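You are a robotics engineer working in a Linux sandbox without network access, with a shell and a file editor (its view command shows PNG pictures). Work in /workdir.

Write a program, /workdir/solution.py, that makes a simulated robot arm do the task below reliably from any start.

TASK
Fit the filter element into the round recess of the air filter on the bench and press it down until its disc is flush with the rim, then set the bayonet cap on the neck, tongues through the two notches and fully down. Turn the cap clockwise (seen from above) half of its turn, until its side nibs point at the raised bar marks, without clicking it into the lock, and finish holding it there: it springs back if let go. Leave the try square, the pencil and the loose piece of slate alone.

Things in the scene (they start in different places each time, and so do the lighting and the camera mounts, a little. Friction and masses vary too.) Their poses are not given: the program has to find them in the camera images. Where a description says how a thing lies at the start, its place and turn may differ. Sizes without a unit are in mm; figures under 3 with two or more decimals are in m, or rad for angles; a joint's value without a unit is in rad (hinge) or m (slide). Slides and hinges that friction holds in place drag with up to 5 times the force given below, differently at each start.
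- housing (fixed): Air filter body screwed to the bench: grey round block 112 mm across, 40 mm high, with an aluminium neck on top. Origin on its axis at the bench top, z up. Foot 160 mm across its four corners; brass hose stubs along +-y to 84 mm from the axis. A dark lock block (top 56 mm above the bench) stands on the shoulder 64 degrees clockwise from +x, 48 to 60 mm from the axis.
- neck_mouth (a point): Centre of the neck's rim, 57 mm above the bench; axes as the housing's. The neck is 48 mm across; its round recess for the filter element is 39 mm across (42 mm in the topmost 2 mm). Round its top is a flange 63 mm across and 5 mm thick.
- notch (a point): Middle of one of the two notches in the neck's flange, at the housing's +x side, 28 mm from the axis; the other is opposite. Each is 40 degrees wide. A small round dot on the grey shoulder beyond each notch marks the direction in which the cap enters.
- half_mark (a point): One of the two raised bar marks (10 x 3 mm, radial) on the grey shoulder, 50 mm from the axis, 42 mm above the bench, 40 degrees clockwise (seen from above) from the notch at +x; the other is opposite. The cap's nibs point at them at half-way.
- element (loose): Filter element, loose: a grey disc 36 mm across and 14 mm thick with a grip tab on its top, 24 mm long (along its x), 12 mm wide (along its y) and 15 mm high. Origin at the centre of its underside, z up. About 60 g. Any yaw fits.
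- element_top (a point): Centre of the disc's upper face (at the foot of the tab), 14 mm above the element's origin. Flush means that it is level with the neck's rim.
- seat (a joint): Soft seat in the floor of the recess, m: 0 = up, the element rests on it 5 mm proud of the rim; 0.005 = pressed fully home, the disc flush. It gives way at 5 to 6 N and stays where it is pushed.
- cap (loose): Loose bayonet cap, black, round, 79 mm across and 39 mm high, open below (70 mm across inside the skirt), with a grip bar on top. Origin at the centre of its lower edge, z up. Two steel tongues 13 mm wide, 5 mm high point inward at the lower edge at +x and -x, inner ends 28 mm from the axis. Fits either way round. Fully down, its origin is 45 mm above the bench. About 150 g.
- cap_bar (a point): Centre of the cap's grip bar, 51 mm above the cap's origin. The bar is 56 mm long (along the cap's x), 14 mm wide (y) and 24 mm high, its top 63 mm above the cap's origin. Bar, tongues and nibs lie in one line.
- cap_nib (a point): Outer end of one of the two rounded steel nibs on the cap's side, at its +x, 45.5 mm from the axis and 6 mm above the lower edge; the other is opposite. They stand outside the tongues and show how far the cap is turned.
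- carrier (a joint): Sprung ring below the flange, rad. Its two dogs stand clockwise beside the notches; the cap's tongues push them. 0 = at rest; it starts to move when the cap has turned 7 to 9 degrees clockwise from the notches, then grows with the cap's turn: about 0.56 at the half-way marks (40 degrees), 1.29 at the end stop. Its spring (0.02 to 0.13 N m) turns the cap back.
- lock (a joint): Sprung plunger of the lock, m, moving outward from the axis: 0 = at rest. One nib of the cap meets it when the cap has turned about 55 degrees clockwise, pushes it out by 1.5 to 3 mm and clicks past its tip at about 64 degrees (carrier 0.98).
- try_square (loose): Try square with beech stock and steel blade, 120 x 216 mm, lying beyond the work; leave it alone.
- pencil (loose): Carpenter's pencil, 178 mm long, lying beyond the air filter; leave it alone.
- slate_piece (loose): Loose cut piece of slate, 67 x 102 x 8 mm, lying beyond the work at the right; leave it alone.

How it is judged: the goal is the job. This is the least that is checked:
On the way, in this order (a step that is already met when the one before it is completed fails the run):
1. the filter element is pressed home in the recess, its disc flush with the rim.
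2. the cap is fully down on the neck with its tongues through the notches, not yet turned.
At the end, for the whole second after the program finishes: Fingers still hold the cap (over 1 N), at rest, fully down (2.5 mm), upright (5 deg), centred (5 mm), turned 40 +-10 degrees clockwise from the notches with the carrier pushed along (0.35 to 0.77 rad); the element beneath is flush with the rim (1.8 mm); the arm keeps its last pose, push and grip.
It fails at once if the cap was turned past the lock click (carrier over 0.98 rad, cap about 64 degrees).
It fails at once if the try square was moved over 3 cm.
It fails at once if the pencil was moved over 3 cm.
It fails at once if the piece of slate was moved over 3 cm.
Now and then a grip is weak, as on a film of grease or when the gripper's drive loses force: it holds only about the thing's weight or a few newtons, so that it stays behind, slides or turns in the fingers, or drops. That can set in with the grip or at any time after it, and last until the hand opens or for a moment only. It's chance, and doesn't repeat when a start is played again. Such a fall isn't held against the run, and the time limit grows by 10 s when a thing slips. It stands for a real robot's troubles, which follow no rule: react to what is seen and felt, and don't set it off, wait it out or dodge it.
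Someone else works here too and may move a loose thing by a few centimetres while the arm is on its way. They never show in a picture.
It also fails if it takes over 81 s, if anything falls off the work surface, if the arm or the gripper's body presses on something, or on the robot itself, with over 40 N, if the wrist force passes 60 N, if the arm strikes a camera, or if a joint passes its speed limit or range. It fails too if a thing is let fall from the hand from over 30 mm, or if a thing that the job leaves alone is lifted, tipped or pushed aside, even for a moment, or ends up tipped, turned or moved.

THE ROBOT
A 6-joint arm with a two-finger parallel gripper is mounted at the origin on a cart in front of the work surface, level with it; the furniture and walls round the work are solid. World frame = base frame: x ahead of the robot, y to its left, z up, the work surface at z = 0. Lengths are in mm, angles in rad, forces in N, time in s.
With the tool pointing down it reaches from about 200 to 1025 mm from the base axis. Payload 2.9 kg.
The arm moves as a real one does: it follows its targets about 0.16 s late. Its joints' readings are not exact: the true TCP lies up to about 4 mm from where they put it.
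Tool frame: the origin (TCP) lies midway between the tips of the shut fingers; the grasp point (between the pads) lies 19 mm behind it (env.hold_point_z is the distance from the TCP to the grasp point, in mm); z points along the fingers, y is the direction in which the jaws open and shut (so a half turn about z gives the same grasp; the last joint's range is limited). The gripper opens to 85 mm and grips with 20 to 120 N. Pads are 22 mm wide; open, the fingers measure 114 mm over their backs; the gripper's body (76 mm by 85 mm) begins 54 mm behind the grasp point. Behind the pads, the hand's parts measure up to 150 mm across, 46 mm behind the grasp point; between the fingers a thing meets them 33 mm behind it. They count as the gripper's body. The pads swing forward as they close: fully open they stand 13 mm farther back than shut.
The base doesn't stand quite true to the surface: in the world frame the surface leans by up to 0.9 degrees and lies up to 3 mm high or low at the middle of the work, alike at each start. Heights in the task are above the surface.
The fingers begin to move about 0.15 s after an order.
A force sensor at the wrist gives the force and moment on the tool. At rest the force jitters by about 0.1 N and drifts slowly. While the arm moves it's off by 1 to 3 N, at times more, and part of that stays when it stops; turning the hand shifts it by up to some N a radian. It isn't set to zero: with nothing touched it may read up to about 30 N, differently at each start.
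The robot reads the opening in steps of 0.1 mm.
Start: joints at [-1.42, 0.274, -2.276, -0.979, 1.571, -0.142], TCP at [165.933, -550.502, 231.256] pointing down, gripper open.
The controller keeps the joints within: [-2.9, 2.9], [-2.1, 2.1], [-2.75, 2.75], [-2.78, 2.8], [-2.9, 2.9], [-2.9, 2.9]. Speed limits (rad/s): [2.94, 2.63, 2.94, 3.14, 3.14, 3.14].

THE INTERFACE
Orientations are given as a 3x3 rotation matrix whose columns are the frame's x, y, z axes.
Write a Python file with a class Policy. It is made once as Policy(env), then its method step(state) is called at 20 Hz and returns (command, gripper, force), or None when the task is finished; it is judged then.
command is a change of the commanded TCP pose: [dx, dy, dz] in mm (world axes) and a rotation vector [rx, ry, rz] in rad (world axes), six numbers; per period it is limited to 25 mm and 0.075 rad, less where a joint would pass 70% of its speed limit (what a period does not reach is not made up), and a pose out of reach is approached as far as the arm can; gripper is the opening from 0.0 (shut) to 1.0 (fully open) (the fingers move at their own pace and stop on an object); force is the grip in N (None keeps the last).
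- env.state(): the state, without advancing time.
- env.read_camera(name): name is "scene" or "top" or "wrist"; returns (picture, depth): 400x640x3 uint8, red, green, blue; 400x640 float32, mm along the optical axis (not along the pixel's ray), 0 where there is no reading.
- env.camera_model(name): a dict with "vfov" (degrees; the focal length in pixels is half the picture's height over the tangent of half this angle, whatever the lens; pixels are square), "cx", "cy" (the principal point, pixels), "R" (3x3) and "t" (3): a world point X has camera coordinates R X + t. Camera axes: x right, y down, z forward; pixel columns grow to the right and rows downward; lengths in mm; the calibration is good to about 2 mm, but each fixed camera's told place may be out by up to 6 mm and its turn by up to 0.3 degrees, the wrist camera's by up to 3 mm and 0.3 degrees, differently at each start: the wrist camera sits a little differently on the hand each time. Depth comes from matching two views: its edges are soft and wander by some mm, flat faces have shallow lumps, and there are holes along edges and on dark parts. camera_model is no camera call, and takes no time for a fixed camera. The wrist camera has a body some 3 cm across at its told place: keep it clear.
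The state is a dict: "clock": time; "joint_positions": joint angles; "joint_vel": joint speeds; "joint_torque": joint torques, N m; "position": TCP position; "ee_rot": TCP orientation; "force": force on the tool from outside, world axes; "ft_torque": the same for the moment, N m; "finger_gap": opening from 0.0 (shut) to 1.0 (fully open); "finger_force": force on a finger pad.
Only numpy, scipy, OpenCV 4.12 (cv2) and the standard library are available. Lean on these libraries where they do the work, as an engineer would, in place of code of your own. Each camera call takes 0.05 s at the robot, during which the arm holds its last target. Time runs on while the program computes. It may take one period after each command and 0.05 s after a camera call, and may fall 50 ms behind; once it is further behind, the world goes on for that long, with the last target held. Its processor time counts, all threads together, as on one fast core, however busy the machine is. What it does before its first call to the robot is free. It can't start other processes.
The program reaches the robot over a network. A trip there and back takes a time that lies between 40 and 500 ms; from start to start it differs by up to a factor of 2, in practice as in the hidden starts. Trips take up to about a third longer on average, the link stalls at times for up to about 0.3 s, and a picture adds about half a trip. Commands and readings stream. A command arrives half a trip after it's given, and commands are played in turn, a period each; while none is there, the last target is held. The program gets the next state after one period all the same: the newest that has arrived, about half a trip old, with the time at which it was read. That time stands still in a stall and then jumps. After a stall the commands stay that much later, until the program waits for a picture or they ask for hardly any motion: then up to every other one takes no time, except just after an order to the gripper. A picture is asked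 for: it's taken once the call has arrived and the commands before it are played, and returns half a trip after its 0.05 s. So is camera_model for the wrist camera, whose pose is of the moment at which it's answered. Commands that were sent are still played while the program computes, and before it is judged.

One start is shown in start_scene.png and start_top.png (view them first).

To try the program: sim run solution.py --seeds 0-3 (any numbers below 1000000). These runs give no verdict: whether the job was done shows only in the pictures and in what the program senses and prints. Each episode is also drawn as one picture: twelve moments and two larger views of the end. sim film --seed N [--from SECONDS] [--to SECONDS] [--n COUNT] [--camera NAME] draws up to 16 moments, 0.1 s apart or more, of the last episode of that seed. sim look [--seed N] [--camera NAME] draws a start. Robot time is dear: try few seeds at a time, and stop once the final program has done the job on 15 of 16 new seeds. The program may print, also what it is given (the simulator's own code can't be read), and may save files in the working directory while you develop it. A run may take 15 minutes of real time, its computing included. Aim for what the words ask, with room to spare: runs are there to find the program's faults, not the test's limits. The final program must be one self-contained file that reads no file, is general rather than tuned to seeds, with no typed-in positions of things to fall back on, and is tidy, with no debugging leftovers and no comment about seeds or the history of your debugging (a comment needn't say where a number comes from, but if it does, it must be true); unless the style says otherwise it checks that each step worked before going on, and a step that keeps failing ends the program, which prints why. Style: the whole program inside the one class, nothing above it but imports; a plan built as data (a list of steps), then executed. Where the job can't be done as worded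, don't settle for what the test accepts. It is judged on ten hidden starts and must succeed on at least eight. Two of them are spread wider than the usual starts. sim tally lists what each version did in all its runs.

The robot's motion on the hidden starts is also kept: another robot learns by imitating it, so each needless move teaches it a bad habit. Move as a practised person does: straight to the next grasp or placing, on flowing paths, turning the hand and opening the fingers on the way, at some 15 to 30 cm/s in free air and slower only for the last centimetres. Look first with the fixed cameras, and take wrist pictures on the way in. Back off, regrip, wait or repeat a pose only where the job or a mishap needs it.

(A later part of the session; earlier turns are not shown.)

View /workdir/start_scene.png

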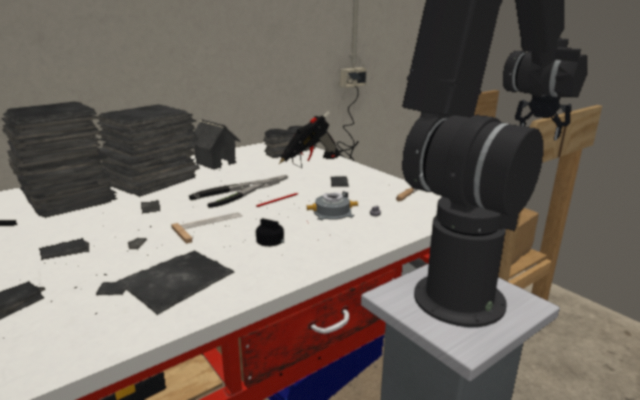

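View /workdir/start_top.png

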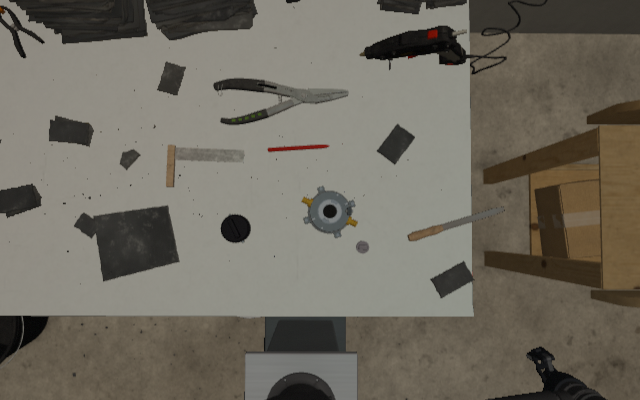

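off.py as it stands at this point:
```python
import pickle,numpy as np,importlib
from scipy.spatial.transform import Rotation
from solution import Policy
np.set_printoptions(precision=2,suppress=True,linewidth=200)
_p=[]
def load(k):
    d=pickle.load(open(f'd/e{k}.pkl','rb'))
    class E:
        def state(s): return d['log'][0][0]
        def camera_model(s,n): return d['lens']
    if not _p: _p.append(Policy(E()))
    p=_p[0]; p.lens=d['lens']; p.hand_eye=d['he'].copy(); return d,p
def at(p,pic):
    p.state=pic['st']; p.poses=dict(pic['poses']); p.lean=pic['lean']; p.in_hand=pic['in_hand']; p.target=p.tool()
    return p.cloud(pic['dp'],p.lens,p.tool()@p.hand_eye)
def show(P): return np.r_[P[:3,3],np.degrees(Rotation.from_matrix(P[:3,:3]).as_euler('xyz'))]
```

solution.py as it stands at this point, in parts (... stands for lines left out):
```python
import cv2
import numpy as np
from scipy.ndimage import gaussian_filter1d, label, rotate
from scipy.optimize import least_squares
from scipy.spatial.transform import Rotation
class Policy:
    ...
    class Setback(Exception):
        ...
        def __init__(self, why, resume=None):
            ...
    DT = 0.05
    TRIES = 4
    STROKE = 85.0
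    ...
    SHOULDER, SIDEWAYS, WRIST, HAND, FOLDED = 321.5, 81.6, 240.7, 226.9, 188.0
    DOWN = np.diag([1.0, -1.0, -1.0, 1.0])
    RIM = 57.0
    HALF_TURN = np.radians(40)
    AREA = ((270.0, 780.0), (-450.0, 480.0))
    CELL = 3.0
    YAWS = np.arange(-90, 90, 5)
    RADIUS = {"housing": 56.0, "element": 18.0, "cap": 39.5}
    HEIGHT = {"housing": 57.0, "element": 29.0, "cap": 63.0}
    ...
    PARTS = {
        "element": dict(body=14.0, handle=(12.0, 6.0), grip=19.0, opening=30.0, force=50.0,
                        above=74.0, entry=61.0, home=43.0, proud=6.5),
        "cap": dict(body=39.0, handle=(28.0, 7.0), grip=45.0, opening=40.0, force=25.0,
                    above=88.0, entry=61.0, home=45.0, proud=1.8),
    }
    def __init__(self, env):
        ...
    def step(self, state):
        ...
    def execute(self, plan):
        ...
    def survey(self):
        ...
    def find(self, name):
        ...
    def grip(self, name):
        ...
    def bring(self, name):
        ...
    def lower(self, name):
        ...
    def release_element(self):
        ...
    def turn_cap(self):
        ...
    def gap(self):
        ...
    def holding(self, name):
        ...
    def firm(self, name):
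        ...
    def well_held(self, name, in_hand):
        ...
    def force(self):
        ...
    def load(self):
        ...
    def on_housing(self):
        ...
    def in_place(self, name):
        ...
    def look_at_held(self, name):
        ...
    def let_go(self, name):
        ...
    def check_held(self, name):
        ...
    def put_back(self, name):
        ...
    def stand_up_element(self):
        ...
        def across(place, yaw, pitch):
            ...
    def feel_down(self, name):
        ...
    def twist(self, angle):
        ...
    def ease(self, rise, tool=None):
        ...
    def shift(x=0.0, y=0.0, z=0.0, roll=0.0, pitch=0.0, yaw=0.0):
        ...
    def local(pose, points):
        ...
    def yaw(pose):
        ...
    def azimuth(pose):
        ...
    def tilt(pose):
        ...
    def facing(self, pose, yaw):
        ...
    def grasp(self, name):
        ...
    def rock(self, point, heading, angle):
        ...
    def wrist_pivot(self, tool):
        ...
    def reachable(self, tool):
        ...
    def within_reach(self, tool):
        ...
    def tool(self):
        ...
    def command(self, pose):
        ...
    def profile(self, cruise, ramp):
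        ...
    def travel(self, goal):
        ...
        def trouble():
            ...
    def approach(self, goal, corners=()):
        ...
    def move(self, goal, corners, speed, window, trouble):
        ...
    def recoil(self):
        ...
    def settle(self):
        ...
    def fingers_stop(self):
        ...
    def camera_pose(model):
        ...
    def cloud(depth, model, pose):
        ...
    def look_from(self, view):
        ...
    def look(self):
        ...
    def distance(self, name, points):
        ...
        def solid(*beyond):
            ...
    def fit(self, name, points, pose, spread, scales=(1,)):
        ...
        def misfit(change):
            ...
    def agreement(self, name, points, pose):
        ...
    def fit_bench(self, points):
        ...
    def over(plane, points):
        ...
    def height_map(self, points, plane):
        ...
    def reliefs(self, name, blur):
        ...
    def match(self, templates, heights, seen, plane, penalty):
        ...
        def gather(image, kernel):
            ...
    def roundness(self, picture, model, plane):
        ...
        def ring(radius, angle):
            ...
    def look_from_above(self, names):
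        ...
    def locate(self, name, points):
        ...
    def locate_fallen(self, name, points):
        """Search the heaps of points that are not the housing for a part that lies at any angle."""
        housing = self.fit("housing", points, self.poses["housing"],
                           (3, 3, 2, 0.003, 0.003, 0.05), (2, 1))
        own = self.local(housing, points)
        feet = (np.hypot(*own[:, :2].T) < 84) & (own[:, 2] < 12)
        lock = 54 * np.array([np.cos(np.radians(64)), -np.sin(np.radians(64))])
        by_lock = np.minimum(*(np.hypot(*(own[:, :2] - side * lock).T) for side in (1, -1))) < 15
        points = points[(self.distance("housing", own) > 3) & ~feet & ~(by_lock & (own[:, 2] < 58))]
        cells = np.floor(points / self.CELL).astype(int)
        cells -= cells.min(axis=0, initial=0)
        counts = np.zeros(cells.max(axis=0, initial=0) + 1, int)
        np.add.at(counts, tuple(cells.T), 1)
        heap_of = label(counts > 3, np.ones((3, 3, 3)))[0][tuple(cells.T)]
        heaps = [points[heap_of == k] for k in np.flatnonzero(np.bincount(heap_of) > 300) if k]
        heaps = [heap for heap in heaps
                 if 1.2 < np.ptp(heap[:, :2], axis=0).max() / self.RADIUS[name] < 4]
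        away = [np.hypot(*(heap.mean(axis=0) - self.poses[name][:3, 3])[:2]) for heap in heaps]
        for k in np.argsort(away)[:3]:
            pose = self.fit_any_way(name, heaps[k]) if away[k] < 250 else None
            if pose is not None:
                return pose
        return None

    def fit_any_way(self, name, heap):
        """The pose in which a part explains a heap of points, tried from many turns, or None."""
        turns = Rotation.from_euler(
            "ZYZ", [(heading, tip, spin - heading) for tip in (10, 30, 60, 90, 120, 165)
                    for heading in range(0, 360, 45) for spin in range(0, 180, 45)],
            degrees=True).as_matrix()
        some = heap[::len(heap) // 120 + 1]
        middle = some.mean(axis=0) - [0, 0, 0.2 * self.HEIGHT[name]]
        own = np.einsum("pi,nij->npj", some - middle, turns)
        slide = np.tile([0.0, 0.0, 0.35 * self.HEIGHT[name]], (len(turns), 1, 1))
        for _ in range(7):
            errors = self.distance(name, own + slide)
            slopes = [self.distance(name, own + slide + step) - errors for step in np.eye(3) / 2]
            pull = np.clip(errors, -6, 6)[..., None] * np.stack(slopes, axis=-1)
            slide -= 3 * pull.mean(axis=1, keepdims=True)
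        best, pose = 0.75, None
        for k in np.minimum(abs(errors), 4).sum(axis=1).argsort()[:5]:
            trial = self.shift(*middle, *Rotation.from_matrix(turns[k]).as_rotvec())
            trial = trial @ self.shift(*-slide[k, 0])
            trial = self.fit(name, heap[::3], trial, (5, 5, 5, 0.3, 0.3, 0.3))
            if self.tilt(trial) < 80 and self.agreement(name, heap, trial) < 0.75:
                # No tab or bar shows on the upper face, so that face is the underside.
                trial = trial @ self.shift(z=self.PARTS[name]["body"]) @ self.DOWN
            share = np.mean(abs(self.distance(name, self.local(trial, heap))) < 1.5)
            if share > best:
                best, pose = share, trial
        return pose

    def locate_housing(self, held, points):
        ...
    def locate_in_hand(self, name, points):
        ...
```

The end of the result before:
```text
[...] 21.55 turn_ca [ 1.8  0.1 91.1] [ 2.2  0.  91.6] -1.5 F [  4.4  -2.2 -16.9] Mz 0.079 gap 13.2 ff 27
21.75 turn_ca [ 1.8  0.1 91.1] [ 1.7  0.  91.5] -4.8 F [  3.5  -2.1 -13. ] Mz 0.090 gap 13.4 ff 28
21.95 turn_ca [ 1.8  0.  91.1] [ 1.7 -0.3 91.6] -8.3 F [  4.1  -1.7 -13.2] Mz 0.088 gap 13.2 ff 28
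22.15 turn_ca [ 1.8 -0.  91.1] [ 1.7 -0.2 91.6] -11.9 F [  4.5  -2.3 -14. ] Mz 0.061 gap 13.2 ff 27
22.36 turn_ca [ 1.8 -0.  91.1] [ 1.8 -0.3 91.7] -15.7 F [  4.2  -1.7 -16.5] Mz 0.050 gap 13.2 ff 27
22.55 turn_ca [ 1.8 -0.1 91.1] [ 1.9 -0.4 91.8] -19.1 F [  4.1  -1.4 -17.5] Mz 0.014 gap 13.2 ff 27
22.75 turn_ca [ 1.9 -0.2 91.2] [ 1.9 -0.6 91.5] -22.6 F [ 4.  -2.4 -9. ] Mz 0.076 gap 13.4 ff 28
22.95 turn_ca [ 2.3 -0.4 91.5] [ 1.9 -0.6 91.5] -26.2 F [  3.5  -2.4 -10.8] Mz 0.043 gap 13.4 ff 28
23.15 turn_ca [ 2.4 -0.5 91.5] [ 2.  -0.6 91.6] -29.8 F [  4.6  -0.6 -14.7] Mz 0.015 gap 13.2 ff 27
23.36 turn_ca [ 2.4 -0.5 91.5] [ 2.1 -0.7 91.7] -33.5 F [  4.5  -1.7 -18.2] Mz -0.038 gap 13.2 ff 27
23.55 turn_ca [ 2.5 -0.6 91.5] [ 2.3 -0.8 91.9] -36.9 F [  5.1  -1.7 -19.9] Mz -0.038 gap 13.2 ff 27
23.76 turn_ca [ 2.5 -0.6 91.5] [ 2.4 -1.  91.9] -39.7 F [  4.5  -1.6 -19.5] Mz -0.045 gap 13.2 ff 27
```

```bash
cd /workdir; cat > t6.py <<'E'
from off import *
import glob,cv2
out=[]
orig=Policy.fit_any_way
def spy(s,n,h):
    P=orig(s,n,h)
    if P is not None:
        L=s.local(P,h); on=abs(s.distance(n,L))<1.5
        print(n,len(h),h.mean(0),np.ptp(h,axis=0),'share',on.mean().round(2),'tilt',s.tilt(P).round(),'ext',np.ptp(L[on],axis=0),'vox',len(np.unique(np.floor(h[on]/3),axis=0)))
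    return P
Policy.fit_any_way=spy
for f in sorted(glob.glob('d/e*.pkl')):
    try: d,p=load(f[3:-4])
    except KeyError: continue
    for pic in d['pics']:
        r={fn:P for fn,n,P in pic.get('res',[])}
        if 'locate_fallen' in r:
            p.hand_eye=pic['he']; pts=at(p,pic); n=pic['tag'].split()[1]; print(f,end=' '); P=p.locate(n,pts)
            if '38007' in f: out.append(pic['im'][...,::-1])
cv2.imwrite('pics/a.png',np.vstack([np.hstack(out[:3]),np.hstack(out[3:6])]))
E
python3 t6.py
```

View /workdir/pics/a.png

```text
d/e104090.pkl element 2179 [ 521.04 -112.28   18.33] [35.87 35.82 35.77] share 0.95 tilt 126.0 ext [35.5  35.77 31.88] vox 199
d/e104090.pkl element 3091 [ 517.74 -109.89   22.39] [36.18 36.14 32.96] share 0.97 tilt 128.0 ext [35.81 38.1  31.83] vox 242
d/e17439.pkl element 2922 [500.87 -16.95  65.03] [37.86 38.06 26.89] share 0.97 tilt 16.0 ext [35.39 37.24 26.92] vox 246
d/e21687.pkl cap 11507 [571.33 -51.9   89.66] [75.46 78.13 44.47] share 0.95 tilt 12.0 ext [75.47 78.82 38.58] vox 818
d/e27685.pkl cap 9372 [515.3  -56.82  81.96] [78.18 78.56 40.43] share 0.94 tilt 1.0 ext [75.69 77.32 39.22] vox 869
d/e38007.pkl element 1246 [372.66 146.45  24.55] [28.95 36.84 32.6 ] share 0.95 tilt 129.0 ext [32.01 32.18 30.44] vox 164
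d/e38007.pkl element 633 [ 549.46 -107.13   57.79] [16.08 32.38 11.66] share 0.9 tilt 179.0 ext [31.48 15.04 11.43] vox 54
d/e38007.pkl d/e38007.pkl element 362 [527.96 116.37  31.13] [21.89 12.64 16.98] share 0.91 tilt 90.0 ext [15.76 18.35 15.19] vox 31
d/e38007.pkl d/e38007.pkl element 1900 [372.17 145.02  23.08] [37.63 38.33 32.63] share 0.96 tilt 128.0 ext [32.86 35.71 31.4 ] vox 202
d/e40797.pkl element 3362 [443.32   5.2   64.52] [34.75 35.4  25.54] share 0.98 tilt 1.0 ext [33.82 35.86 24.99] vox 256
d/e51874.pkl cap 11364 [538.13  43.15  84.79] [76.73 78.65 44.18] share 0.95 tilt 1.0 ext [74.01 78.54 42.64] vox 918
d/e62643.pkl element 2112 [ 496.21 -113.23   20.1 ] [34.87 30.72 31.71] share 0.98 tilt 126.0 ext [35.12 38.08 16.16] vox 202
d/e62643.pkl element 3135 [ 496.62 -115.32   19.25] [36.3  37.45 32.89] share 0.95 tilt 130.0 ext [36.63 38.04 31.92] vox 258
```

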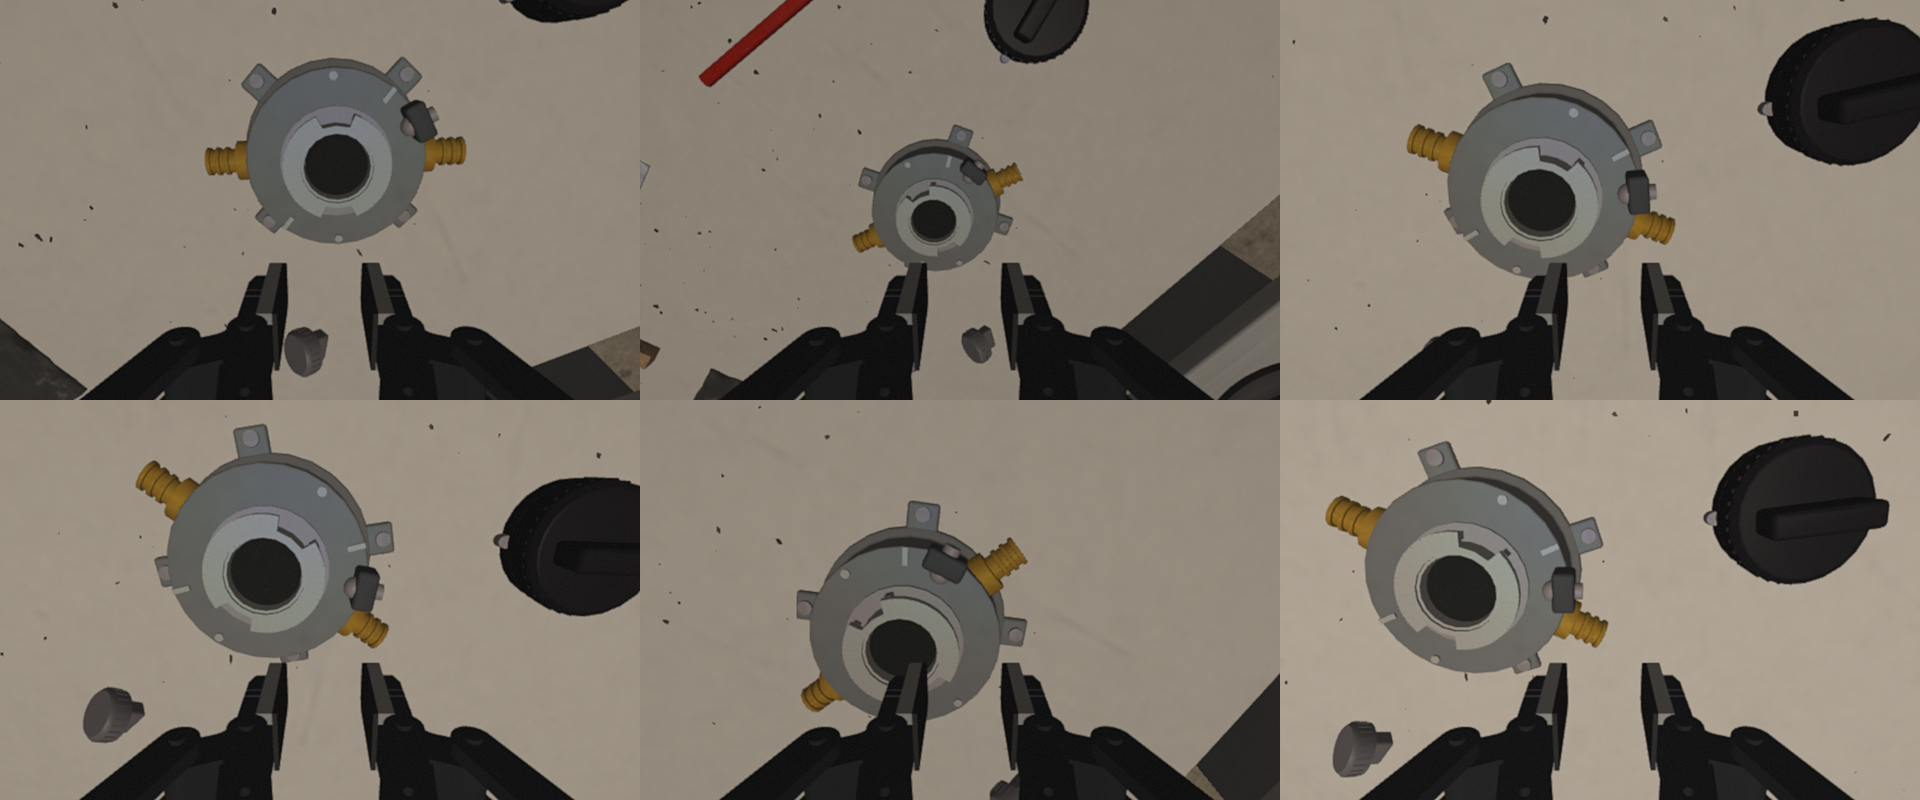

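```bash
cd /workdir; python3 - <<'E'
s=open('solution.py').read()
def between(a,b,new):
    global s
    i=s.index(a); j=s.index(b,i) if b else len(s); s=s[:i]+new+s[j:]
def rep(a,b):
    global s
    assert a in s,a
    s=s.replace(a,b)
between("        heap_of = label(","        heaps = [heap for heap",'''        labels = label(counts > 3, np.ones((3, 3, 3)))[0]
        heap_of, areas = labels[tuple(cells.T)], np.bincount(labels.ravel()) * self.CELL ** 2
        heaps = [points[heap_of == k] for k in np.flatnonzero(areas > 2 * self.RADIUS[name] ** 2)
                 if k]
''')
rep("best, pose = 0.75, None","best, pose = 0.82, None")
rep('''if 1.2 < np.ptp(heap[:, :2], axis=0).max() / self.RADIUS[name] < 4]''','''if np.ptp(heap[:, :2], axis=0).max() < 4 * self.RADIUS[name]]''')
open('solution.py','w').write(s)
E
python3 t6.py | cut -c1-120; awk 'length>100{print FILENAME":"FNR": "$0}' solution.py; wc -l solution.py; sed -n '/def put_back/,/def distance/p' solution.py
```

```text
d/e104090.pkl element 2179 [ 521.04 -112.28   18.33] [35.87 35.82 35.77] share 0.95 tilt 126.0 ext [35.5  35.77 31.88] v
d/e104090.pkl element 3091 [ 517.74 -109.89   22.39] [36.18 36.14 32.96] share 0.97 tilt 128.0 ext [35.81 38.1  31.83] v
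d/e17439.pkl element 2922 [500.87 -16.95  65.03] [37.86 38.06 26.89] share 0.97 tilt 16.0 ext [35.39 37.24 26.92] vox 24
d/e21687.pkl cap 11507 [571.33 -51.9   89.66] [75.46 78.13 44.47] share 0.95 tilt 12.0 ext [75.47 78.82 38.58] vox 818
d/e27685.pkl cap 9372 [515.3  -56.82  81.96] [78.18 78.56 40.43] share 0.94 tilt 1.0 ext [75.69 77.32 39.22] vox 869
d/e38007.pkl element 1246 [372.66 146.45  24.55] [28.95 36.84 32.6 ] share 0.95 tilt 129.0 ext [32.01 32.18 30.44] vox 1
d/e38007.pkl element 479 [371.49 144.31  25.17] [33.41 32.22 26.94] share 0.93 tilt 131.0 ext [30.32 29.89 29.06] vox 85
d/e38007.pkl d/e38007.pkl element 2069 [373.35 147.57  23.41] [35.2  38.82 32.67] share 0.96 tilt 130.0 ext [33.53 37.28
d/e38007.pkl d/e38007.pkl element 1900 [372.17 145.02  23.08] [37.63 38.33 32.63] share 0.96 tilt 128.0 ext [32.86 35.71
d/e40797.pkl element 3362 [443.32   5.2   64.52] [34.75 35.4  25.54] share 0.98 tilt 1.0 ext [33.82 35.86 24.99] vox 256
d/e51874.pkl cap 11364 [538.13  43.15  84.79] [76.73 78.65 44.18] share 0.95 tilt 1.0 ext [74.01 78.54 42.64] vox 918
d/e62643.pkl element 2112 [ 496.21 -113.23   20.1 ] [34.87 30.72 31.71] share 0.98 tilt 126.0 ext [35.12 38.08 16.16] vo
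d/e62643.pkl element 3135 [ 496.62 -115.32   19.25] [36.3  37.45 32.89] share 0.95 tilt 130.0 ext [36.63 38.04 31.92] vo
solution.py:561:         shares = self.profile(max(along[-1] / speed, turning / (window[1] - window[0]) - ramp), ramp)
solution.py:898:         slides = [self.shift(along, 0, down, pitch=np.radians(tip)) @ np.linalg.inv(self.grasp(name))
903 solution.py
    def put_back(self, name):
        """Set a badly held part down where it lay at first, by feel, and let go."""
        height = self.HEIGHT[name] / 2 + 5
        self.poses[name] = self.free_spots[name]
        yield from self.travel(self.poses[name] @ self.shift(z=height) @ self.grasp(name))
        yield from self.settle()
        rest = self.force()
        for _ in range(int(height / 0.3)):
            yield from self.check_held(name)
            if (self.state["force"] - rest)[2] > 4:
                break
            yield self.command(self.shift(z=-0.3) @ self.target)
        yield self.ease(1.5)
        yield from self.let_go(name)

    def stand_up_element(self):
        """Take the toppled element across its disc, tip it back at the spot where it lay at
        first, and let it settle on its underside there."""
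        pose, spot = self.poses["element"], self.free_spots["element"]
        middle = pose @ self.shift(z=7)
        away_from_tab = np.arctan2(-pose[1, 2], -pose[0, 2])
        back = min(np.radians(self.tilt(pose)), 1.25)

        def across(place, yaw, pitch):
            return (self.shift(*place, yaw=yaw) @ self.shift(pitch=pitch)
                    @ self.shift(z=-6) @ self.DOWN)

        hold = across(middle[:3, 3], away_from_tab, -0.35)
        self.opening = 52.0
        yield from self.travel(hold @ self.shift(z=-45))
        yield from self.approach(hold)
        self.opening = 0.0
        yield from self.fingers_stop()
        if abs(self.gap() - 2 * self.RADIUS["element"]) < 5:
            self.held, self.in_hand = "element", np.linalg.inv(self.tool()) @ pose
            yield self.ease(0.8)
            drop = across(spot[:3, 3] + [0, 0, 25], self.azimuth(spot), back - 0.35)
            yield from self.travel(self.shift(z=30) @ drop)
            yield from self.approach(drop)
            self.poses["element"] = spot
        self.opening, self.held = 60.0, None
        yield from self.fingers_stop()
        yield from self.approach(self.target @ self.shift(z=-45))

    def feel_down(self, name):
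        """Creep down the housing's axis to a stop. Returns the way still left and the push."""
        housing, home = self.poses["housing"], self.PARTS[name]["home"]
        drag = []
        for _ in range(200):
            yield from self.check_held(name)
            place, load = self.on_housing()[:3, 3], self.load()
            left, push = place[2] - home, load[2]
            # The element's seat drags over the last 5 mm; its hard stop shows above that drag.
            limit = 5.0
            if name == "element" and left < 6.5:
                if 1.2 < left < 4.2:
                    drag.append(push)
                limit = min(np.median(drag) + 5, 35) if drag and left <= 1.2 else 35
                if left < 4.2 and not self.firm(name):
                    break
            if push > limit or np.linalg.norm(load) > 42 or left < -9:
                break
            lead = housing[:3, 2] @ (self.state["position"] - self.target[:3, 3])
            speed = np.clip(min((left - 1) / 0.3, (left - lead) / 0.15), 2.0, 8.0)
            if self.state["clock"] == self.recent[-2]["clock"] or lead > 6:
                speed = 0.0
            # Keep to the axis while the part is free, and give way once it rubs.
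            aside = 0.008 * load[:2] if np.hypot(*load[:2]) > 3 else -0.05 * place[:2]
            change = housing[:3, :3] @ np.r_[np.clip(aside, -0.1, 0.1), -speed * self.DT]
            yield self.command(self.shift(*change) @ self.target)
        return left, push

    def twist(self, angle):
        """Turn the cap on the neck; returns how far, which is less than asked if it jams."""
        speed, axis = 0.7, self.target @ self.DOWN
        askew = self.DOWN @ self.in_hand
        if self.tilt(askew) > 1.5 or np.hypot(*askew[:2, 3]) > 2:
            # The last joint cannot do it alone, and the others track less finely: allow for that.
            yield self.ease(0.3)
            speed = np.clip(2.5 / (self.tilt(askew) + 0.1), 0.2, 0.4)
            axis = self.target @ self.in_hand
            axis[:3, :3] = self.poses["housing"][:3, :3]
        start, rest = np.linalg.inv(axis) @ self.target, self.state["ft_torque"][2]
        done, relief, least_lean = 0.0, 0.0, np.inf
        for count, share in enumerate(self.profile(abs(angle) / speed, 0.35)):
            if abs(self.state["ft_torque"][2] - rest) > 0.9:
                break
            done = share * angle
            pose = axis @ self.shift(yaw=done) @ start
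            # More lean towards the base would reverse the shoulder: let the pads give instead.
            heading = self.wrist_pivot(pose)[1]
            lean = -pose[:3, 2] @ heading
            least_lean = min(least_lean, lean)
            pose = self.rock(axis[:3, 3], heading, min(lean - least_lean, 0.025)) @ pose
            push = self.load()[2] if count > 6 else 0.0
            relief += np.clip(0.02 * (push - np.clip(push, -6, 6)), -0.3, 0.3)
            yield self.ease(relief, pose)
        return done

    def ease(self, rise, tool=None):
        """Raise the hand a hair by the wrist's first joint alone. A small straight lift would
        press it down instead, because the shoulder sticks for a while when it reverses."""
        tool = self.target if tool is None else tool
        return self.command(self.rock(*self.wrist_pivot(tool), rise / self.WRIST) @ tool)

    # ------------------------------------------------------------------ geometry

    @staticmethod
    def shift(x=0.0, y=0.0, z=0.0, roll=0.0, pitch=0.0, yaw=0.0):
        """The pose with this translation and rotation vector."""
        pose = np.eye(4)
        pose[:3, :3] = cv2.Rodrigues(np.array([roll, pitch, yaw], float))[0]
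        pose[:3, 3] = x, y, z
        return pose

    @staticmethod
    def local(pose, points):
        return np.einsum("pi,ij->pj", points - pose[:3, 3], pose[:3, :3])

    @staticmethod
    def yaw(pose):
        return np.arctan2(pose[1, 0], pose[0, 0])

    @staticmethod
    def azimuth(pose):
        return np.arctan2(pose[1, 3], pose[0, 3])

    @staticmethod
    def tilt(pose):
        """Degrees by which a pose's z axis is off the vertical."""
        return np.degrees(np.arccos(np.clip(pose[2, 2], -1, 1)))

    def facing(self, pose, yaw):
        """Of the two equal ways round of a thing, the one nearer to this yaw."""
        return pose if np.cos(self.yaw(pose) - yaw) >= 0 else pose @ self.shift(yaw=np.pi)

    def grasp(self, name):
        """The tool's pose in the frame of the part that it holds."""
        height = self.PARTS[name]["grip"] + 8 * np.sin(self.lean)
        return self.shift(z=height, pitch=self.lean) @ self.DOWN

    def rock(self, point, heading, angle):
        """The turn about a point that lifts what lies beyond it along the heading."""
        turn = self.shift(roll=angle * heading[1], pitch=-angle * heading[0])
        return self.shift(*point) @ turn @ self.shift(*-point)

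    def wrist_pivot(self, tool):
        """A point on the axis of the wrist's first joint, and the arm's level heading."""
        axis = tool[:3, 2]
        wrist = tool[:3, 3] - self.HAND * axis
        angle = np.arctan2(wrist[1], wrist[0]) - np.arcsin(self.SIDEWAYS / np.hypot(*wrist[:2]))
        heading = np.array([np.cos(angle), np.sin(angle), 0])
        link = -axis[2] * heading + [0, 0, axis @ heading]
        return wrist - self.WRIST * link / np.linalg.norm(link), heading

    def reachable(self, tool):
        """Whether the elbow stays clear of its limit, which it meets close to the base."""
        pivot, heading = self.wrist_pivot(tool)
        out = pivot @ heading
        return out > 0 and np.hypot(out, pivot[2] - self.SHOULDER) > self.FOLDED

    def within_reach(self, tool):
        """The pose with the fingers leant towards the base as far as the elbow needs."""
        for _ in range(200):
            if self.reachable(tool):
                break
            tool = self.rock(tool[:3, 3], self.wrist_pivot(tool)[1], -0.002) @ tool
        return tool

    # ------------------------------------------------------------------ motion

    def tool(self):
        pose = np.eye(4)
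        pose[:3, :3], pose[:3, 3] = self.state["ee_rot"], self.state["position"]
        return pose

    def command(self, pose):
        """The command that takes the target to this pose, or as far as one period allows."""
        pose = self.within_reach(pose)
        way = pose[:3, 3] - self.target[:3, 3]
        turn = Rotation.from_matrix(pose[:3, :3] @ self.target[:3, :3].T).as_rotvec()
        change = np.r_[way / max(np.linalg.norm(way) / 20, 1),
                       turn / max(np.linalg.norm(turn) / 0.072, 1)]
        place = self.target[:3, 3] + change[:3]
        self.target = self.shift(0, 0, 0, *change[3:]) @ self.target
        self.target[:3, 3] = place
        return change

    def profile(self, cruise, ramp):
        """Shares of a way, one per period: `cruise` seconds at full speed, with smooth ends."""
        total = max(cruise, ramp) + ramp
        times = np.arange(0.5, np.ceil(total / self.DT - 1e-6)) * self.DT
        speed = np.sin(np.pi / 2 * np.minimum(np.minimum(times, times[::-1]) / ramp, 1)) ** 2
        return np.cumsum(speed) / speed.sum()

    def travel(self, goal):
        """Move through free air: up from where the hand is, over the things and round the base."""
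        start, end = self.target[:3, 3], goal[:3, 3]
        hang = self.PARTS[self.held]["grip"] if self.held else 0.0
        width = self.RADIUS[self.held] if self.held else 30.0
        floor = self.poses["housing"][2, 3] + 35 + hang
        high = np.r_[start[:2], max(start[2], floor)]
        way = np.linspace(high, end, 60)
        radii = np.hypot(*way[:, :2].T)
        least = np.linspace(min(radii[0], 445), min(radii[-1], 445), len(way))
        way[:, :2] *= np.maximum(least / radii, 1)[:, None]
        for name, pose in self.poses.items():
            if name != self.held:
                beyond = np.hypot(*(way[:, :2] - pose[:2, 3]).T) - self.RADIUS[name] - width
                top = pose[2, 3] + self.HEIGHT[name] + hang + 16
                way[:, 2] = np.maximum(way[:, 2], top - 0.6 * np.maximum(beyond - 15, 0))
        if way[0, 2] > start[2] + 10:
            way[:, 2] = np.maximum(way[:, 2], np.linspace(way[0, 2], end[2], len(way)))
        rest = self.force()

        def trouble():
            blocked = np.linalg.norm(self.state["force"] - rest) > 25
            return blocked or (self.held and not self.holding(self.held))

        if not (yield from self.move(goal, way, 280, (0.15, 0.97), trouble)):
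            if self.held:
                yield from self.check_held(self.held)
            yield from self.recoil()
            raise self.Setback("something is in the way", self.held and f"bring {self.held}")

    def approach(self, goal, corners=()):
        """A short move close to things, given up at the first touch."""
        rest = self.force()
        if not (yield from self.move(goal, corners, 90, (0, 0.65),
                                     lambda: np.linalg.norm(self.state["force"] - rest) > 15)):
            yield from self.recoil()
            raise self.Setback("the hand met something")

    def move(self, goal, corners, speed, window, trouble):
        """Flow through rounded corners to the goal, turning the hand within `window`, two shares
        of the time. Returns whether it got there: it stops as soon as `trouble` says so."""
        start = self.target
        knots = np.array([start[:3, 3], *corners, goal[:3, 3]])
        along = np.r_[0, np.cumsum(np.linalg.norm(np.diff(knots, axis=0), axis=1) + 1e-6)]
        path = np.column_stack([np.interp(np.linspace(0, along[-1], 300), along, k)
                                for k in knots.T])
        path = np.pad(path, ((120, 120), (0, 0)), "reflect", reflect_type="odd")
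        path = gaussian_filter1d(path, 300 * min(0.09, 20 / along[-1]), axis=0)[120:-120]
        along = np.r_[0, np.cumsum(np.linalg.norm(np.diff(path, axis=0), axis=1) + 1e-9)]
        swing = (self.yaw(goal) - self.azimuth(goal) + np.pi) % (2 * np.pi) + self.azimuth(goal)
        swing -= (self.yaw(start) - self.azimuth(start) + np.pi) % (2 * np.pi) + self.azimuth(start)
        rest = (self.shift(yaw=swing) @ start)[:3, :3].T @ goal[:3, :3]
        rest = Rotation.from_matrix(rest).as_rotvec()
        ramp = 0.55 if along[-1] > 100 else 0.4
        # Tipping the hand swings the whole arm, so it has to be slower than turning it.
        turning = max(abs(swing) / 1.3, np.linalg.norm(rest) / 0.3) + 0.35
        shares = self.profile(max(along[-1] / speed, turning / (window[1] - window[0]) - ramp), ramp)
        first, last = (int(len(shares) * part) for part in window)
        ramp = min(0.35, (last - first) * self.DT / 2)
        turns = np.r_[np.zeros(first), self.profile((last - first) * self.DT - ramp, ramp),
                      np.ones(len(shares))]
        for share, turned in zip(shares, turns):
            if trouble():
                return False
            pose = self.shift(yaw=swing * turned) @ start @ self.shift(0, 0, 0, *(rest * turned))
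            pose[:3, 3] = [np.interp(share * along[-1], along, k) for k in path.T]
            yield self.command(pose)
        return True

    def recoil(self):
        """After running into something, draw the target back to just above where the hand is."""
        tool = self.tool()
        for _ in range(4):
            yield self.ease(3.0, tool)

    def settle(self):
        """Wait until the arm has caught up with its target."""
        for count in range(24):
            behind = np.linalg.norm(self.state["position"] - self.target[:3, 3])
            still = np.abs(self.state["joint_vel"]).max() < 0.025
            if count >= 2 and still and (behind < 2.0 or count > 12):
                return
            yield np.zeros(6)

    def fingers_stop(self):
        """Wait until the fingers have carried out their last order."""
        before = last = self.gap()
        clock = self.state["clock"]
        for count in range(30):
            yield np.zeros(6)
            if self.state["clock"] > clock:
                stopped = abs(self.gap() - last) < 0.3 and abs(last - before) > 1
                if stopped or abs(self.gap() - self.opening) < 3:
                    return
                clock, last = self.state["clock"], self.gap()

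    # ------------------------------------------------------------------ vision

    @staticmethod
    def camera_pose(model):
        pose = np.eye(4)
        pose[:3, :3], pose[:3, 3] = model["R"].T, -model["R"].T @ model["t"]
        return pose

    @staticmethod
    def cloud(depth, model, pose):
        """World points of all pixels that have a depth."""
        focal = depth.shape[0] / 2 / np.tan(np.radians(model["vfov"]) / 2)
        rows, columns = np.nonzero(depth)
        rays = np.column_stack([(columns - model["cx"]) / focal, (rows - model["cy"]) / focal,
                                np.ones(len(rows))])
        return cv2.transform((rays * depth[rows, columns, None])[None], pose[:3])[0]

    def look_from(self, view):
        """Travel to a pose in free air and return the points of a wrist picture taken there."""
        yield from self.travel(view)
        points = yield from self.look()
        # What a joint's speed limit held back is not made up: go on from where the arm is.
        behind = np.linalg.inv(self.tool()) @ self.target
        if (np.linalg.norm(behind[:3, 3]) > 3
                or Rotation.from_matrix(behind[:3, :3]).magnitude() > 0.015):
            self.target = self.tool()
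        return points

    def look(self):
        """Take a wrist picture and return its points."""
        yield from self.settle()
        _, depth = self.env.read_camera("wrist")
        self.state = self.env.state()
        points = self.cloud(depth, self.lens, self.hand_eye)
        if not self.centred:
            # The pads stand evenly about the tool's axis, which shows the camera's side offset.
            x, y, z = points.T
            pads = y[(abs(z + 22) < 6) & (abs(x - 11) < 6) & (abs(y) < self.gap() / 2 + 14)]
            offset = (np.median(pads[pads > 0]) + np.median(pads[pads < 0])) / 2
            if abs(offset) < 5:
                self.hand_eye[1, 3] -= offset
                points[:, 1] -= offset
            self.centred = True
        return self.local(np.linalg.inv(self.tool()), points)

    def distance(self, name, points):
```

```bash
cd /workdir; python3 - <<'E'
s=open('solution.py').read()
def rep(a,b):
    global s
    assert a in s,a
    s=s.replace(a,b)
rep("            yield from self.approach(drop)\n",'''            rest = self.force()
            yield from self.move(drop, [], 40, (0, 1), lambda: (self.state["force"] - rest)[2] > 6)
''')
rep("        shares = self.profile(max(along[-1] / speed, turning / (window[1] - window[0]) - ramp), ramp)\n","        cruise = max(along[-1] / speed, turning / (window[1] - window[0]) - ramp)\n        shares = self.profile(cruise, ramp)\n")
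rep('''        slides = [self.shift(along, 0, down, pitch=np.radians(tip)) @ np.linalg.inv(self.grasp(name))
''','''        gripped = np.linalg.inv(self.grasp(name))
        slides = [self.shift(along, 0, down, pitch=np.radians(tip)) @ gripped
''')
rep("for count in range(30):","for _ in range(30):")
rep("behind < 2.0 or count > 12","behind < 2.5 or count > 9")
open('solution.py','w').write(s)
import pickle,glob,numpy as np
B=[]
for f in glob.glob('d/e*.pkl'):
    d=pickle.load(open(f,'rb'))
    for p in d.get('pics',[]):
        if p['tag'].split()[0] in('find','bring') and p['cam']=='wrist':
            l=[l for l in d['log'] if l[0]['clock']<p['st']['clock']-.06][-2]
            B.append(np.linalg.norm(l[1][:3,3]-p['st']['position']))
print(np.sort(B).round(1))
E
sim run solution.py --seeds 100-107
```

```text
[0.4 0.5 0.5 0.7 0.7 0.7 0.7 0.7 0.8 0.8 0.8 0.8 0.8 0.8 0.8 0.8 0.8 0.9
 0.9 0.9 0.9 0.9 0.9 0.9 1.  1.  1.  1.  1.  1.  1.  1.  1.  1.1 1.1 1.1
 1.1 1.1 1.1 1.1 1.1 1.1 1.1 1.2 1.2 1.2 1.2 1.2 1.2 1.2 1.2 1.2 1.2 1.3
 1.3 1.3 1.3 1.3 1.3 1.3 1.3 1.3 1.3 1.3 1.3 1.3 1.4 1.4 1.4 1.4 1.4 1.4
 1.5 1.5 1.5 1.5 1.5 1.5 1.5 1.6 1.6 1.6 1.6 1.6 1.6 1.8 1.8 1.9 2. ]
seed 100: ran (25.78 s, 0.56 s of it while the program computed)
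  peaks (forces smoothed over 0.04 s; joint_speed as a share of its limit): {'wrist_N': 20.95, 'joint_speed': 0.38}
  printed:
    Done: the cap is held at the half-way marks.
seed 101: ran (26.47 s, 0.62 s of it while the program computed)
  peaks (forces smoothed over 0.04 s; joint_speed as a share of its limit): {'wrist_N': 22.76, 'joint_speed': 0.42}
  printed:
    Done: the cap is held at the half-way marks.
seed 102: ran (26.89 s, 0.7 s of it while the program computed)
  peaks (forces smoothed over 0.04 s; joint_speed as a share of its limit): {'wrist_N': 28.24, 'joint_speed': 0.36}; upsets: ['element was moved 26 mm at 3.5 s']
  printed:
    Done: the cap is held at the half-way marks.
seed 103: ran (29.53 s, 0.61 s of it while the program computed)
  peaks (forces smoothed over 0.04 s; joint_speed as a share of its limit): {'wrist_N': 21.11, 'joint_speed': 0.3}; upsets: ['element was moved 18 mm at 1.8 s']
  printed:
    10.0 s, release element: the element stands 4.2 mm proud
    Done: the cap is held at the half-way marks.
seed 104: ran (23.35 s, 0.64 s of it while the program computed)
  peaks (forces smoothed over 0.04 s; joint_speed as a share of its limit): {'wrist_N': 21.32, 'joint_speed': 0.26}
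  printed:
    Done: the cap is held at the half-way marks.
seed 105: ran (26.44 s, 0.47 s of it while the program computed)
  peaks (forces smoothed over 0.04 s; joint_speed as a share of its limit): {'wrist_N': 26.88, 'joint_speed': 0.42}; upsets: ['element was moved 29 mm at 3.5 s']
  printed:
    Done: the cap is held at the half-way marks.
seed 106: ran (26.56 s, 0.73 s of it while the program computed)
  peaks (forces smoothed over 0.04 s; joint_speed as a share of its limit): {'wrist_N': 27.59, 'joint_speed': 0.22}
  printed:
    Done: the cap is held at the half-way marks.
seed 107: ran (26.7 s, 0.53 s of it while the program computed)
  peaks (forces smoothed over 0.04 s; joint_speed as a share of its limit): {'wrist_N': 22.0, 'joint_speed': 0.43}
  printed:
    Done: the cap is held at the half-way marks.
seed 100 drawn, picture: /workdir/pics/film_83_100.png
seed 101 drawn, picture: /workdir/pics/film_83_101.png
seed 102 drawn, picture: /workdir/pics/film_83_102.png
seed 103 drawn, picture: /workdir/pics/film_83_103.png
seed 104 drawn, picture: /workdir/pics/film_83_104.png
seed 105 drawn, picture: /workdir/pics/film_83_105.png
seed 106 drawn, picture: /workdir/pics/film_83_106.png
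seed 107 drawn, picture: /workdir/pics/film_83_107.png
8 run
```

```bash
cd /workdir; sim run solution.py --seeds 108-115 | grep -v drawn | sed 's/(forces smoothed.*limit)//'; python3 - <<'E'
import cv2,glob,numpy as np
T=[]
for s in range(100,116):
    f=sorted(glob.glob(f'/workdir/pics/film_*_{s}.png'))[-1]; im=cv2.imread(f)[675:1125,75:525].copy()
    cv2.putText(im,str(s),(5,50),0,1,(0,0,255),2); T.append(im)
cv2.imwrite('/workdir/pics/a.png',np.vstack([np.hstack(T[i:i+4]) for i in range(0,16,4)]))
E
sim tally | tail -20
```

View /workdir/pics/a.png

```text
seed 108: ran (26.43 s, 1.18 s of it while the program computed)
  peaks : {'wrist_N': 28.1, 'joint_speed': 0.57}; upsets: ['element was moved 27 mm at 3.8 s']
  printed:
    Done: the cap is held at the half-way marks.
seed 109: ran (23.04 s, 0.62 s of it while the program computed)
  peaks : {'wrist_N': 25.83, 'joint_speed': 0.24}
  printed:
    Done: the cap is held at the half-way marks.
seed 110: ran (28.42 s, 0.62 s of it while the program computed)
  peaks : {'wrist_N': 22.74, 'joint_speed': 0.27}
  printed:
    11.9 s, release element: the element stands 4.9 mm proud
    Done: the cap is held at the half-way marks.
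seed 111: ran (25.21 s, 0.79 s of it while the program computed)
  peaks : {'wrist_N': 23.15, 'joint_speed': 0.54}
  printed:
    Done: the cap is held at the half-way marks.
seed 112: ran (26.9 s, 0.7 s of it while the program computed)
  peaks : {'wrist_N': 18.27, 'joint_speed': 0.29}
  printed:
    Done: the cap is held at the half-way marks.
seed 113: ran (26.12 s, 0.47 s of it while the program computed)
  peaks : {'wrist_N': 17.1, 'joint_speed': 0.34}
  printed:
    Done: the cap is held at the half-way marks.
seed 114: ran (25.15 s, 0.59 s of it while the program computed)
  peaks : {'wrist_N': 24.96, 'joint_speed': 0.44}
  printed:
    Done: the cap is held at the half-way marks.
seed 115: ran (26.99 s, 0.42 s of it while the program computed)
  peaks : {'wrist_N': 23.43, 'joint_speed': 0.34}
  printed:
    Done: the cap is held at the half-way marks.
8 run
versions 1-1: 6 runs
version 2, probe2.py: 3 runs, on seeds 0-2; peak wrist force 1 N, highest fall 0 mm, largest shift of a thing to be left alone 0 mm
version 3, probe.py: 24 runs, on seeds 10-33; peak wrist force 0 N, highest fall 0 mm, largest shift of a thing to be left alone 0 mm
version 4, dev.py: 3 runs, on seeds 0-2; peak wrist force 58 N, highest fall 0 mm, largest shift of a thing to be left alone 0 mm
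version 5, dev.py: 4 runs, on seeds 3-6; peak wrist force 26 N, highest fall 0 mm, largest shift of a thing to be left alone 0 mm
version 6, dev.py: 8 runs, on seeds 10-17; peak wrist force 54 N, highest fall 0 mm, largest shift of a thing to be left alone 0 mm
version 7, dev.py: 5 runs, on seeds 6,12,17,20-21; peak wrist force 31 N, highest fall 0 mm, largest shift of a thing to be left alone 0 mm
version 8, devi.py: 5 runs, on seeds 3-5,10,13; peak wrist force 61 N, highest fall 31 mm, largest shift of a thing to be left alone 0 mm
version 9, devi.py: 5 runs, on seeds 3,5,10,14,17; peak wrist force 28 N, highest fall 27 mm, largest shift of a thing to be left alone 0 mm
version 10, devi.py: 4 runs, on seeds 4,15,27,30; peak wrist force 49 N, highest fall 40 mm, largest shift of a thing to be left alone 0 mm
version 11, devi.py: 4 runs, on seeds 4,15,17,30; peak wrist force 75 N, highest fall 40 mm, largest shift of a thing to be left alone 0 mm
version 12, devi.py: 4 runs, on seeds 4,11,17,30; peak wrist force 23 N, highest fall 42 mm, largest shift of a thing to be left alone 0 mm
version 13, solution.py as it stands: 16 runs, on seeds 100-115; peak wrist force 28 N, highest fall 0 mm, largest shift of a thing to be left alone 0 mm
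```

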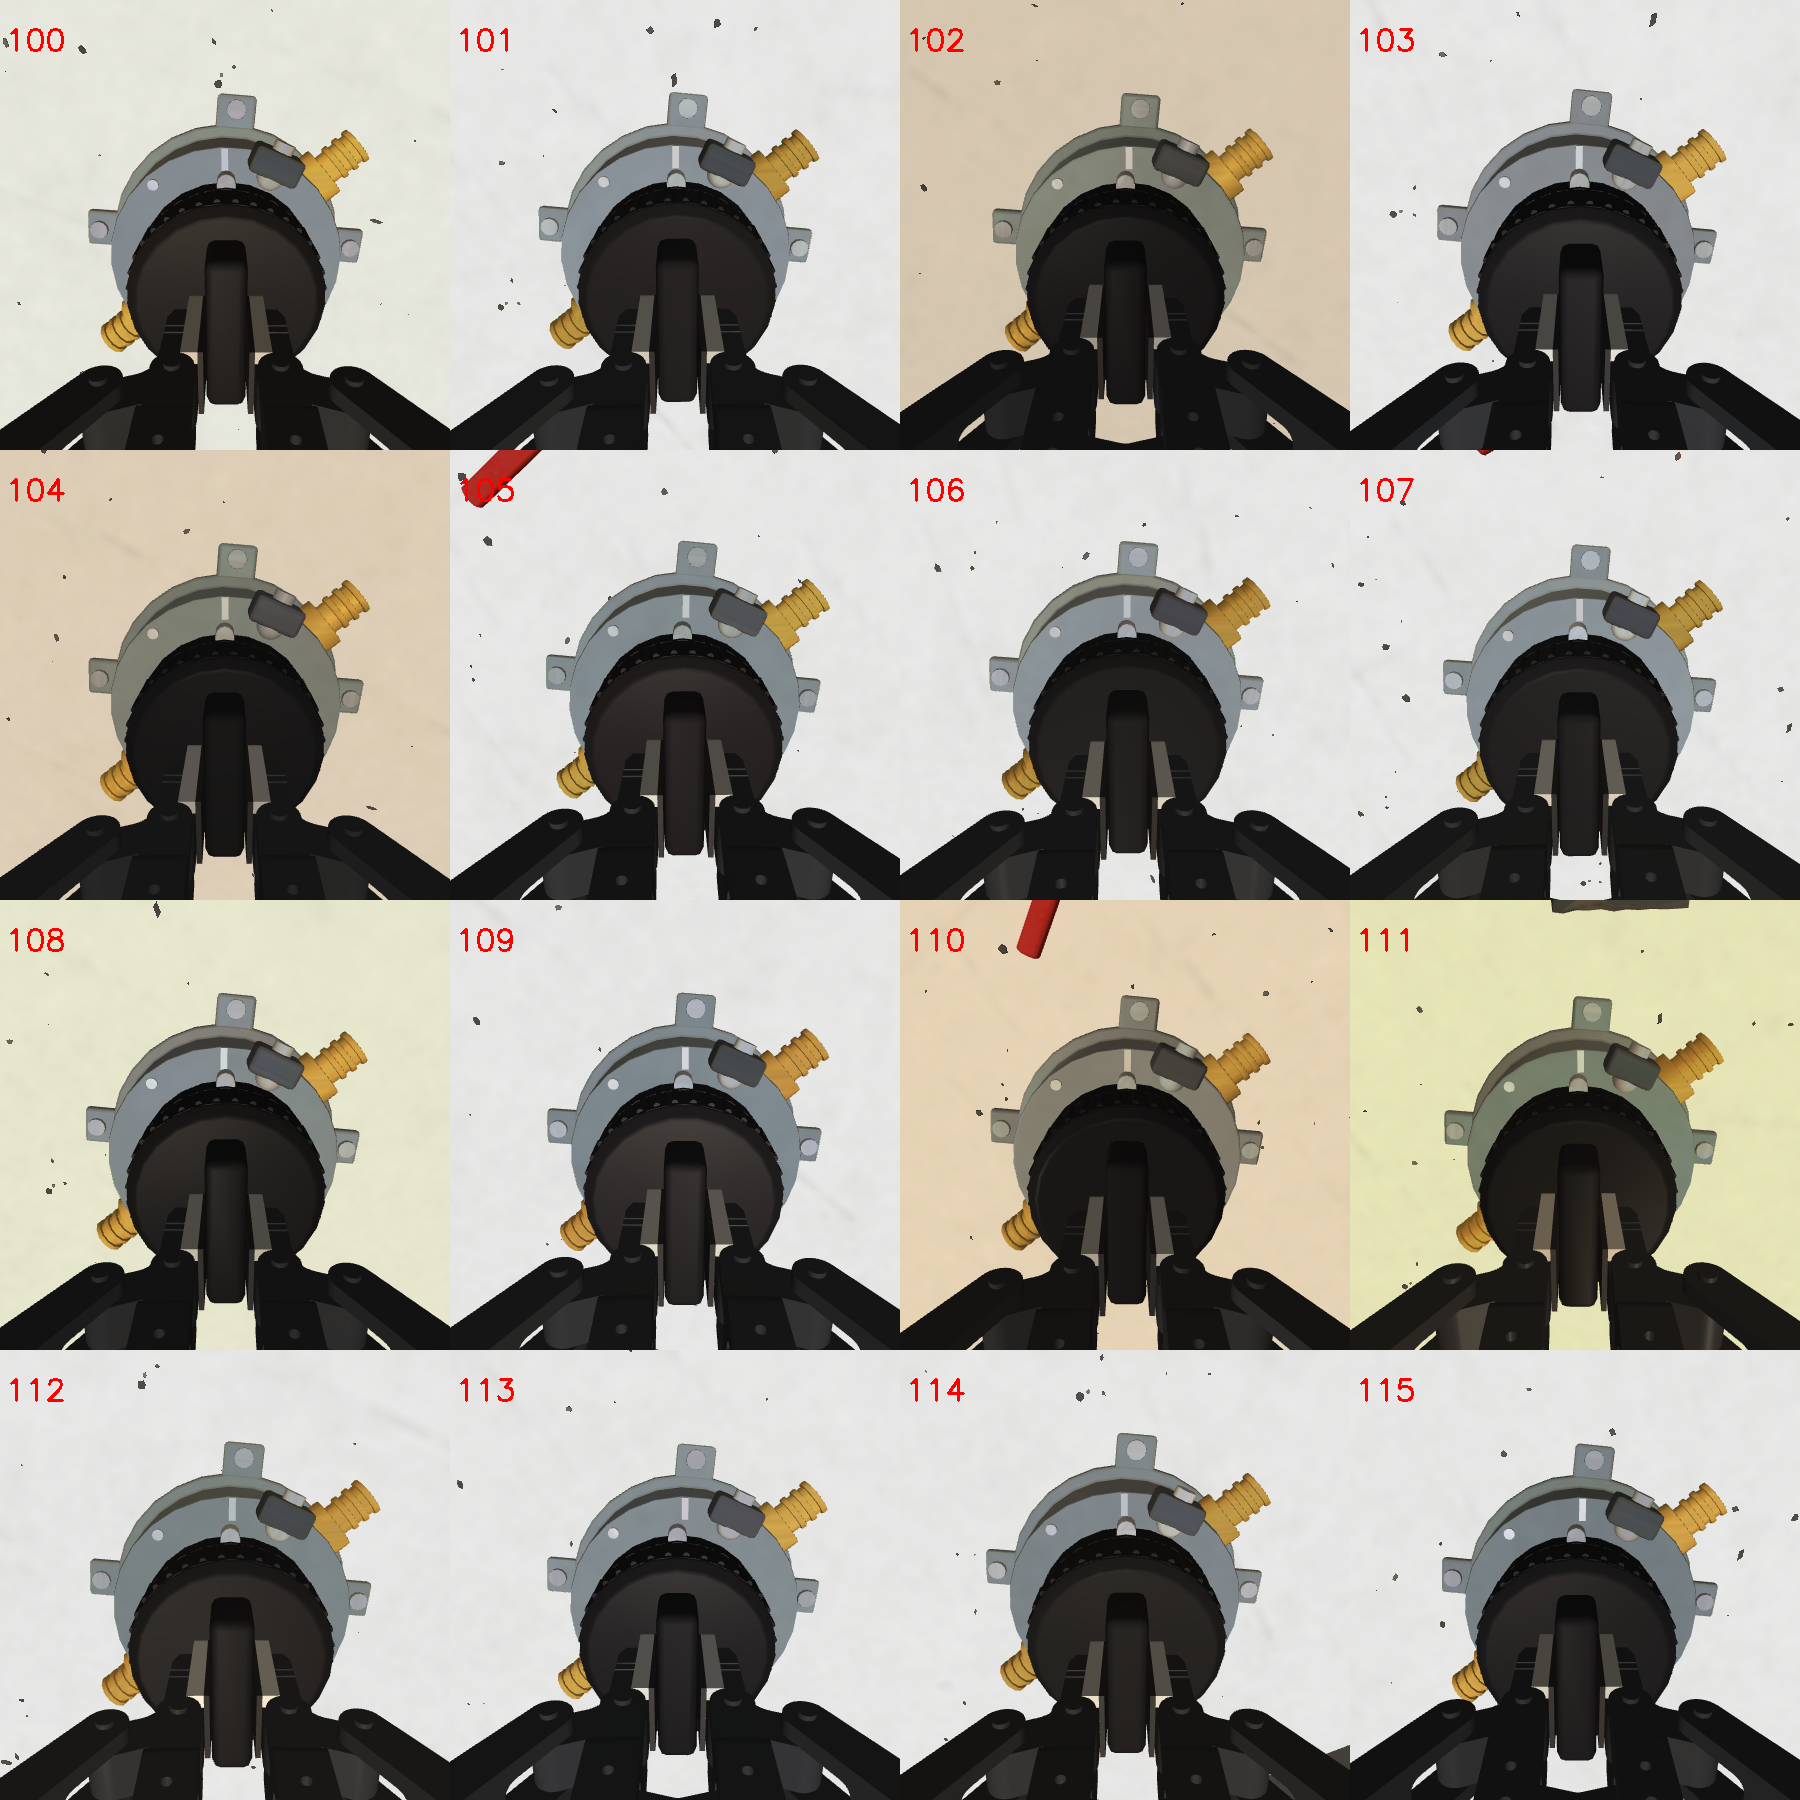

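```bash
cd /workdir; grep -nE "dbg|seed|pickle|open\(|import" solution.py; head -8 solution.py; mkdir -p dev_files; mv base.py dev*.py inj.py fit.py lg.py off.py ov.py pk.py probe*.py t*.py v*.py *.sh o.txt d dev_files/; ls
```

```text
1:import cv2
2:import numpy as np
3:from scipy.ndimage import gaussian_filter1d, label, rotate
4:from scipy.optimize import least_squares
5:from scipy.spatial.transform import Rotation
import cv2
import numpy as np
from scipy.ndimage import gaussian_filter1d, label, rotate
from scipy.optimize import least_squares
from scipy.spatial.transform import Rotation


class Policy:
dev_files
pics
solution.py
start_scene.png
start_top.png
```

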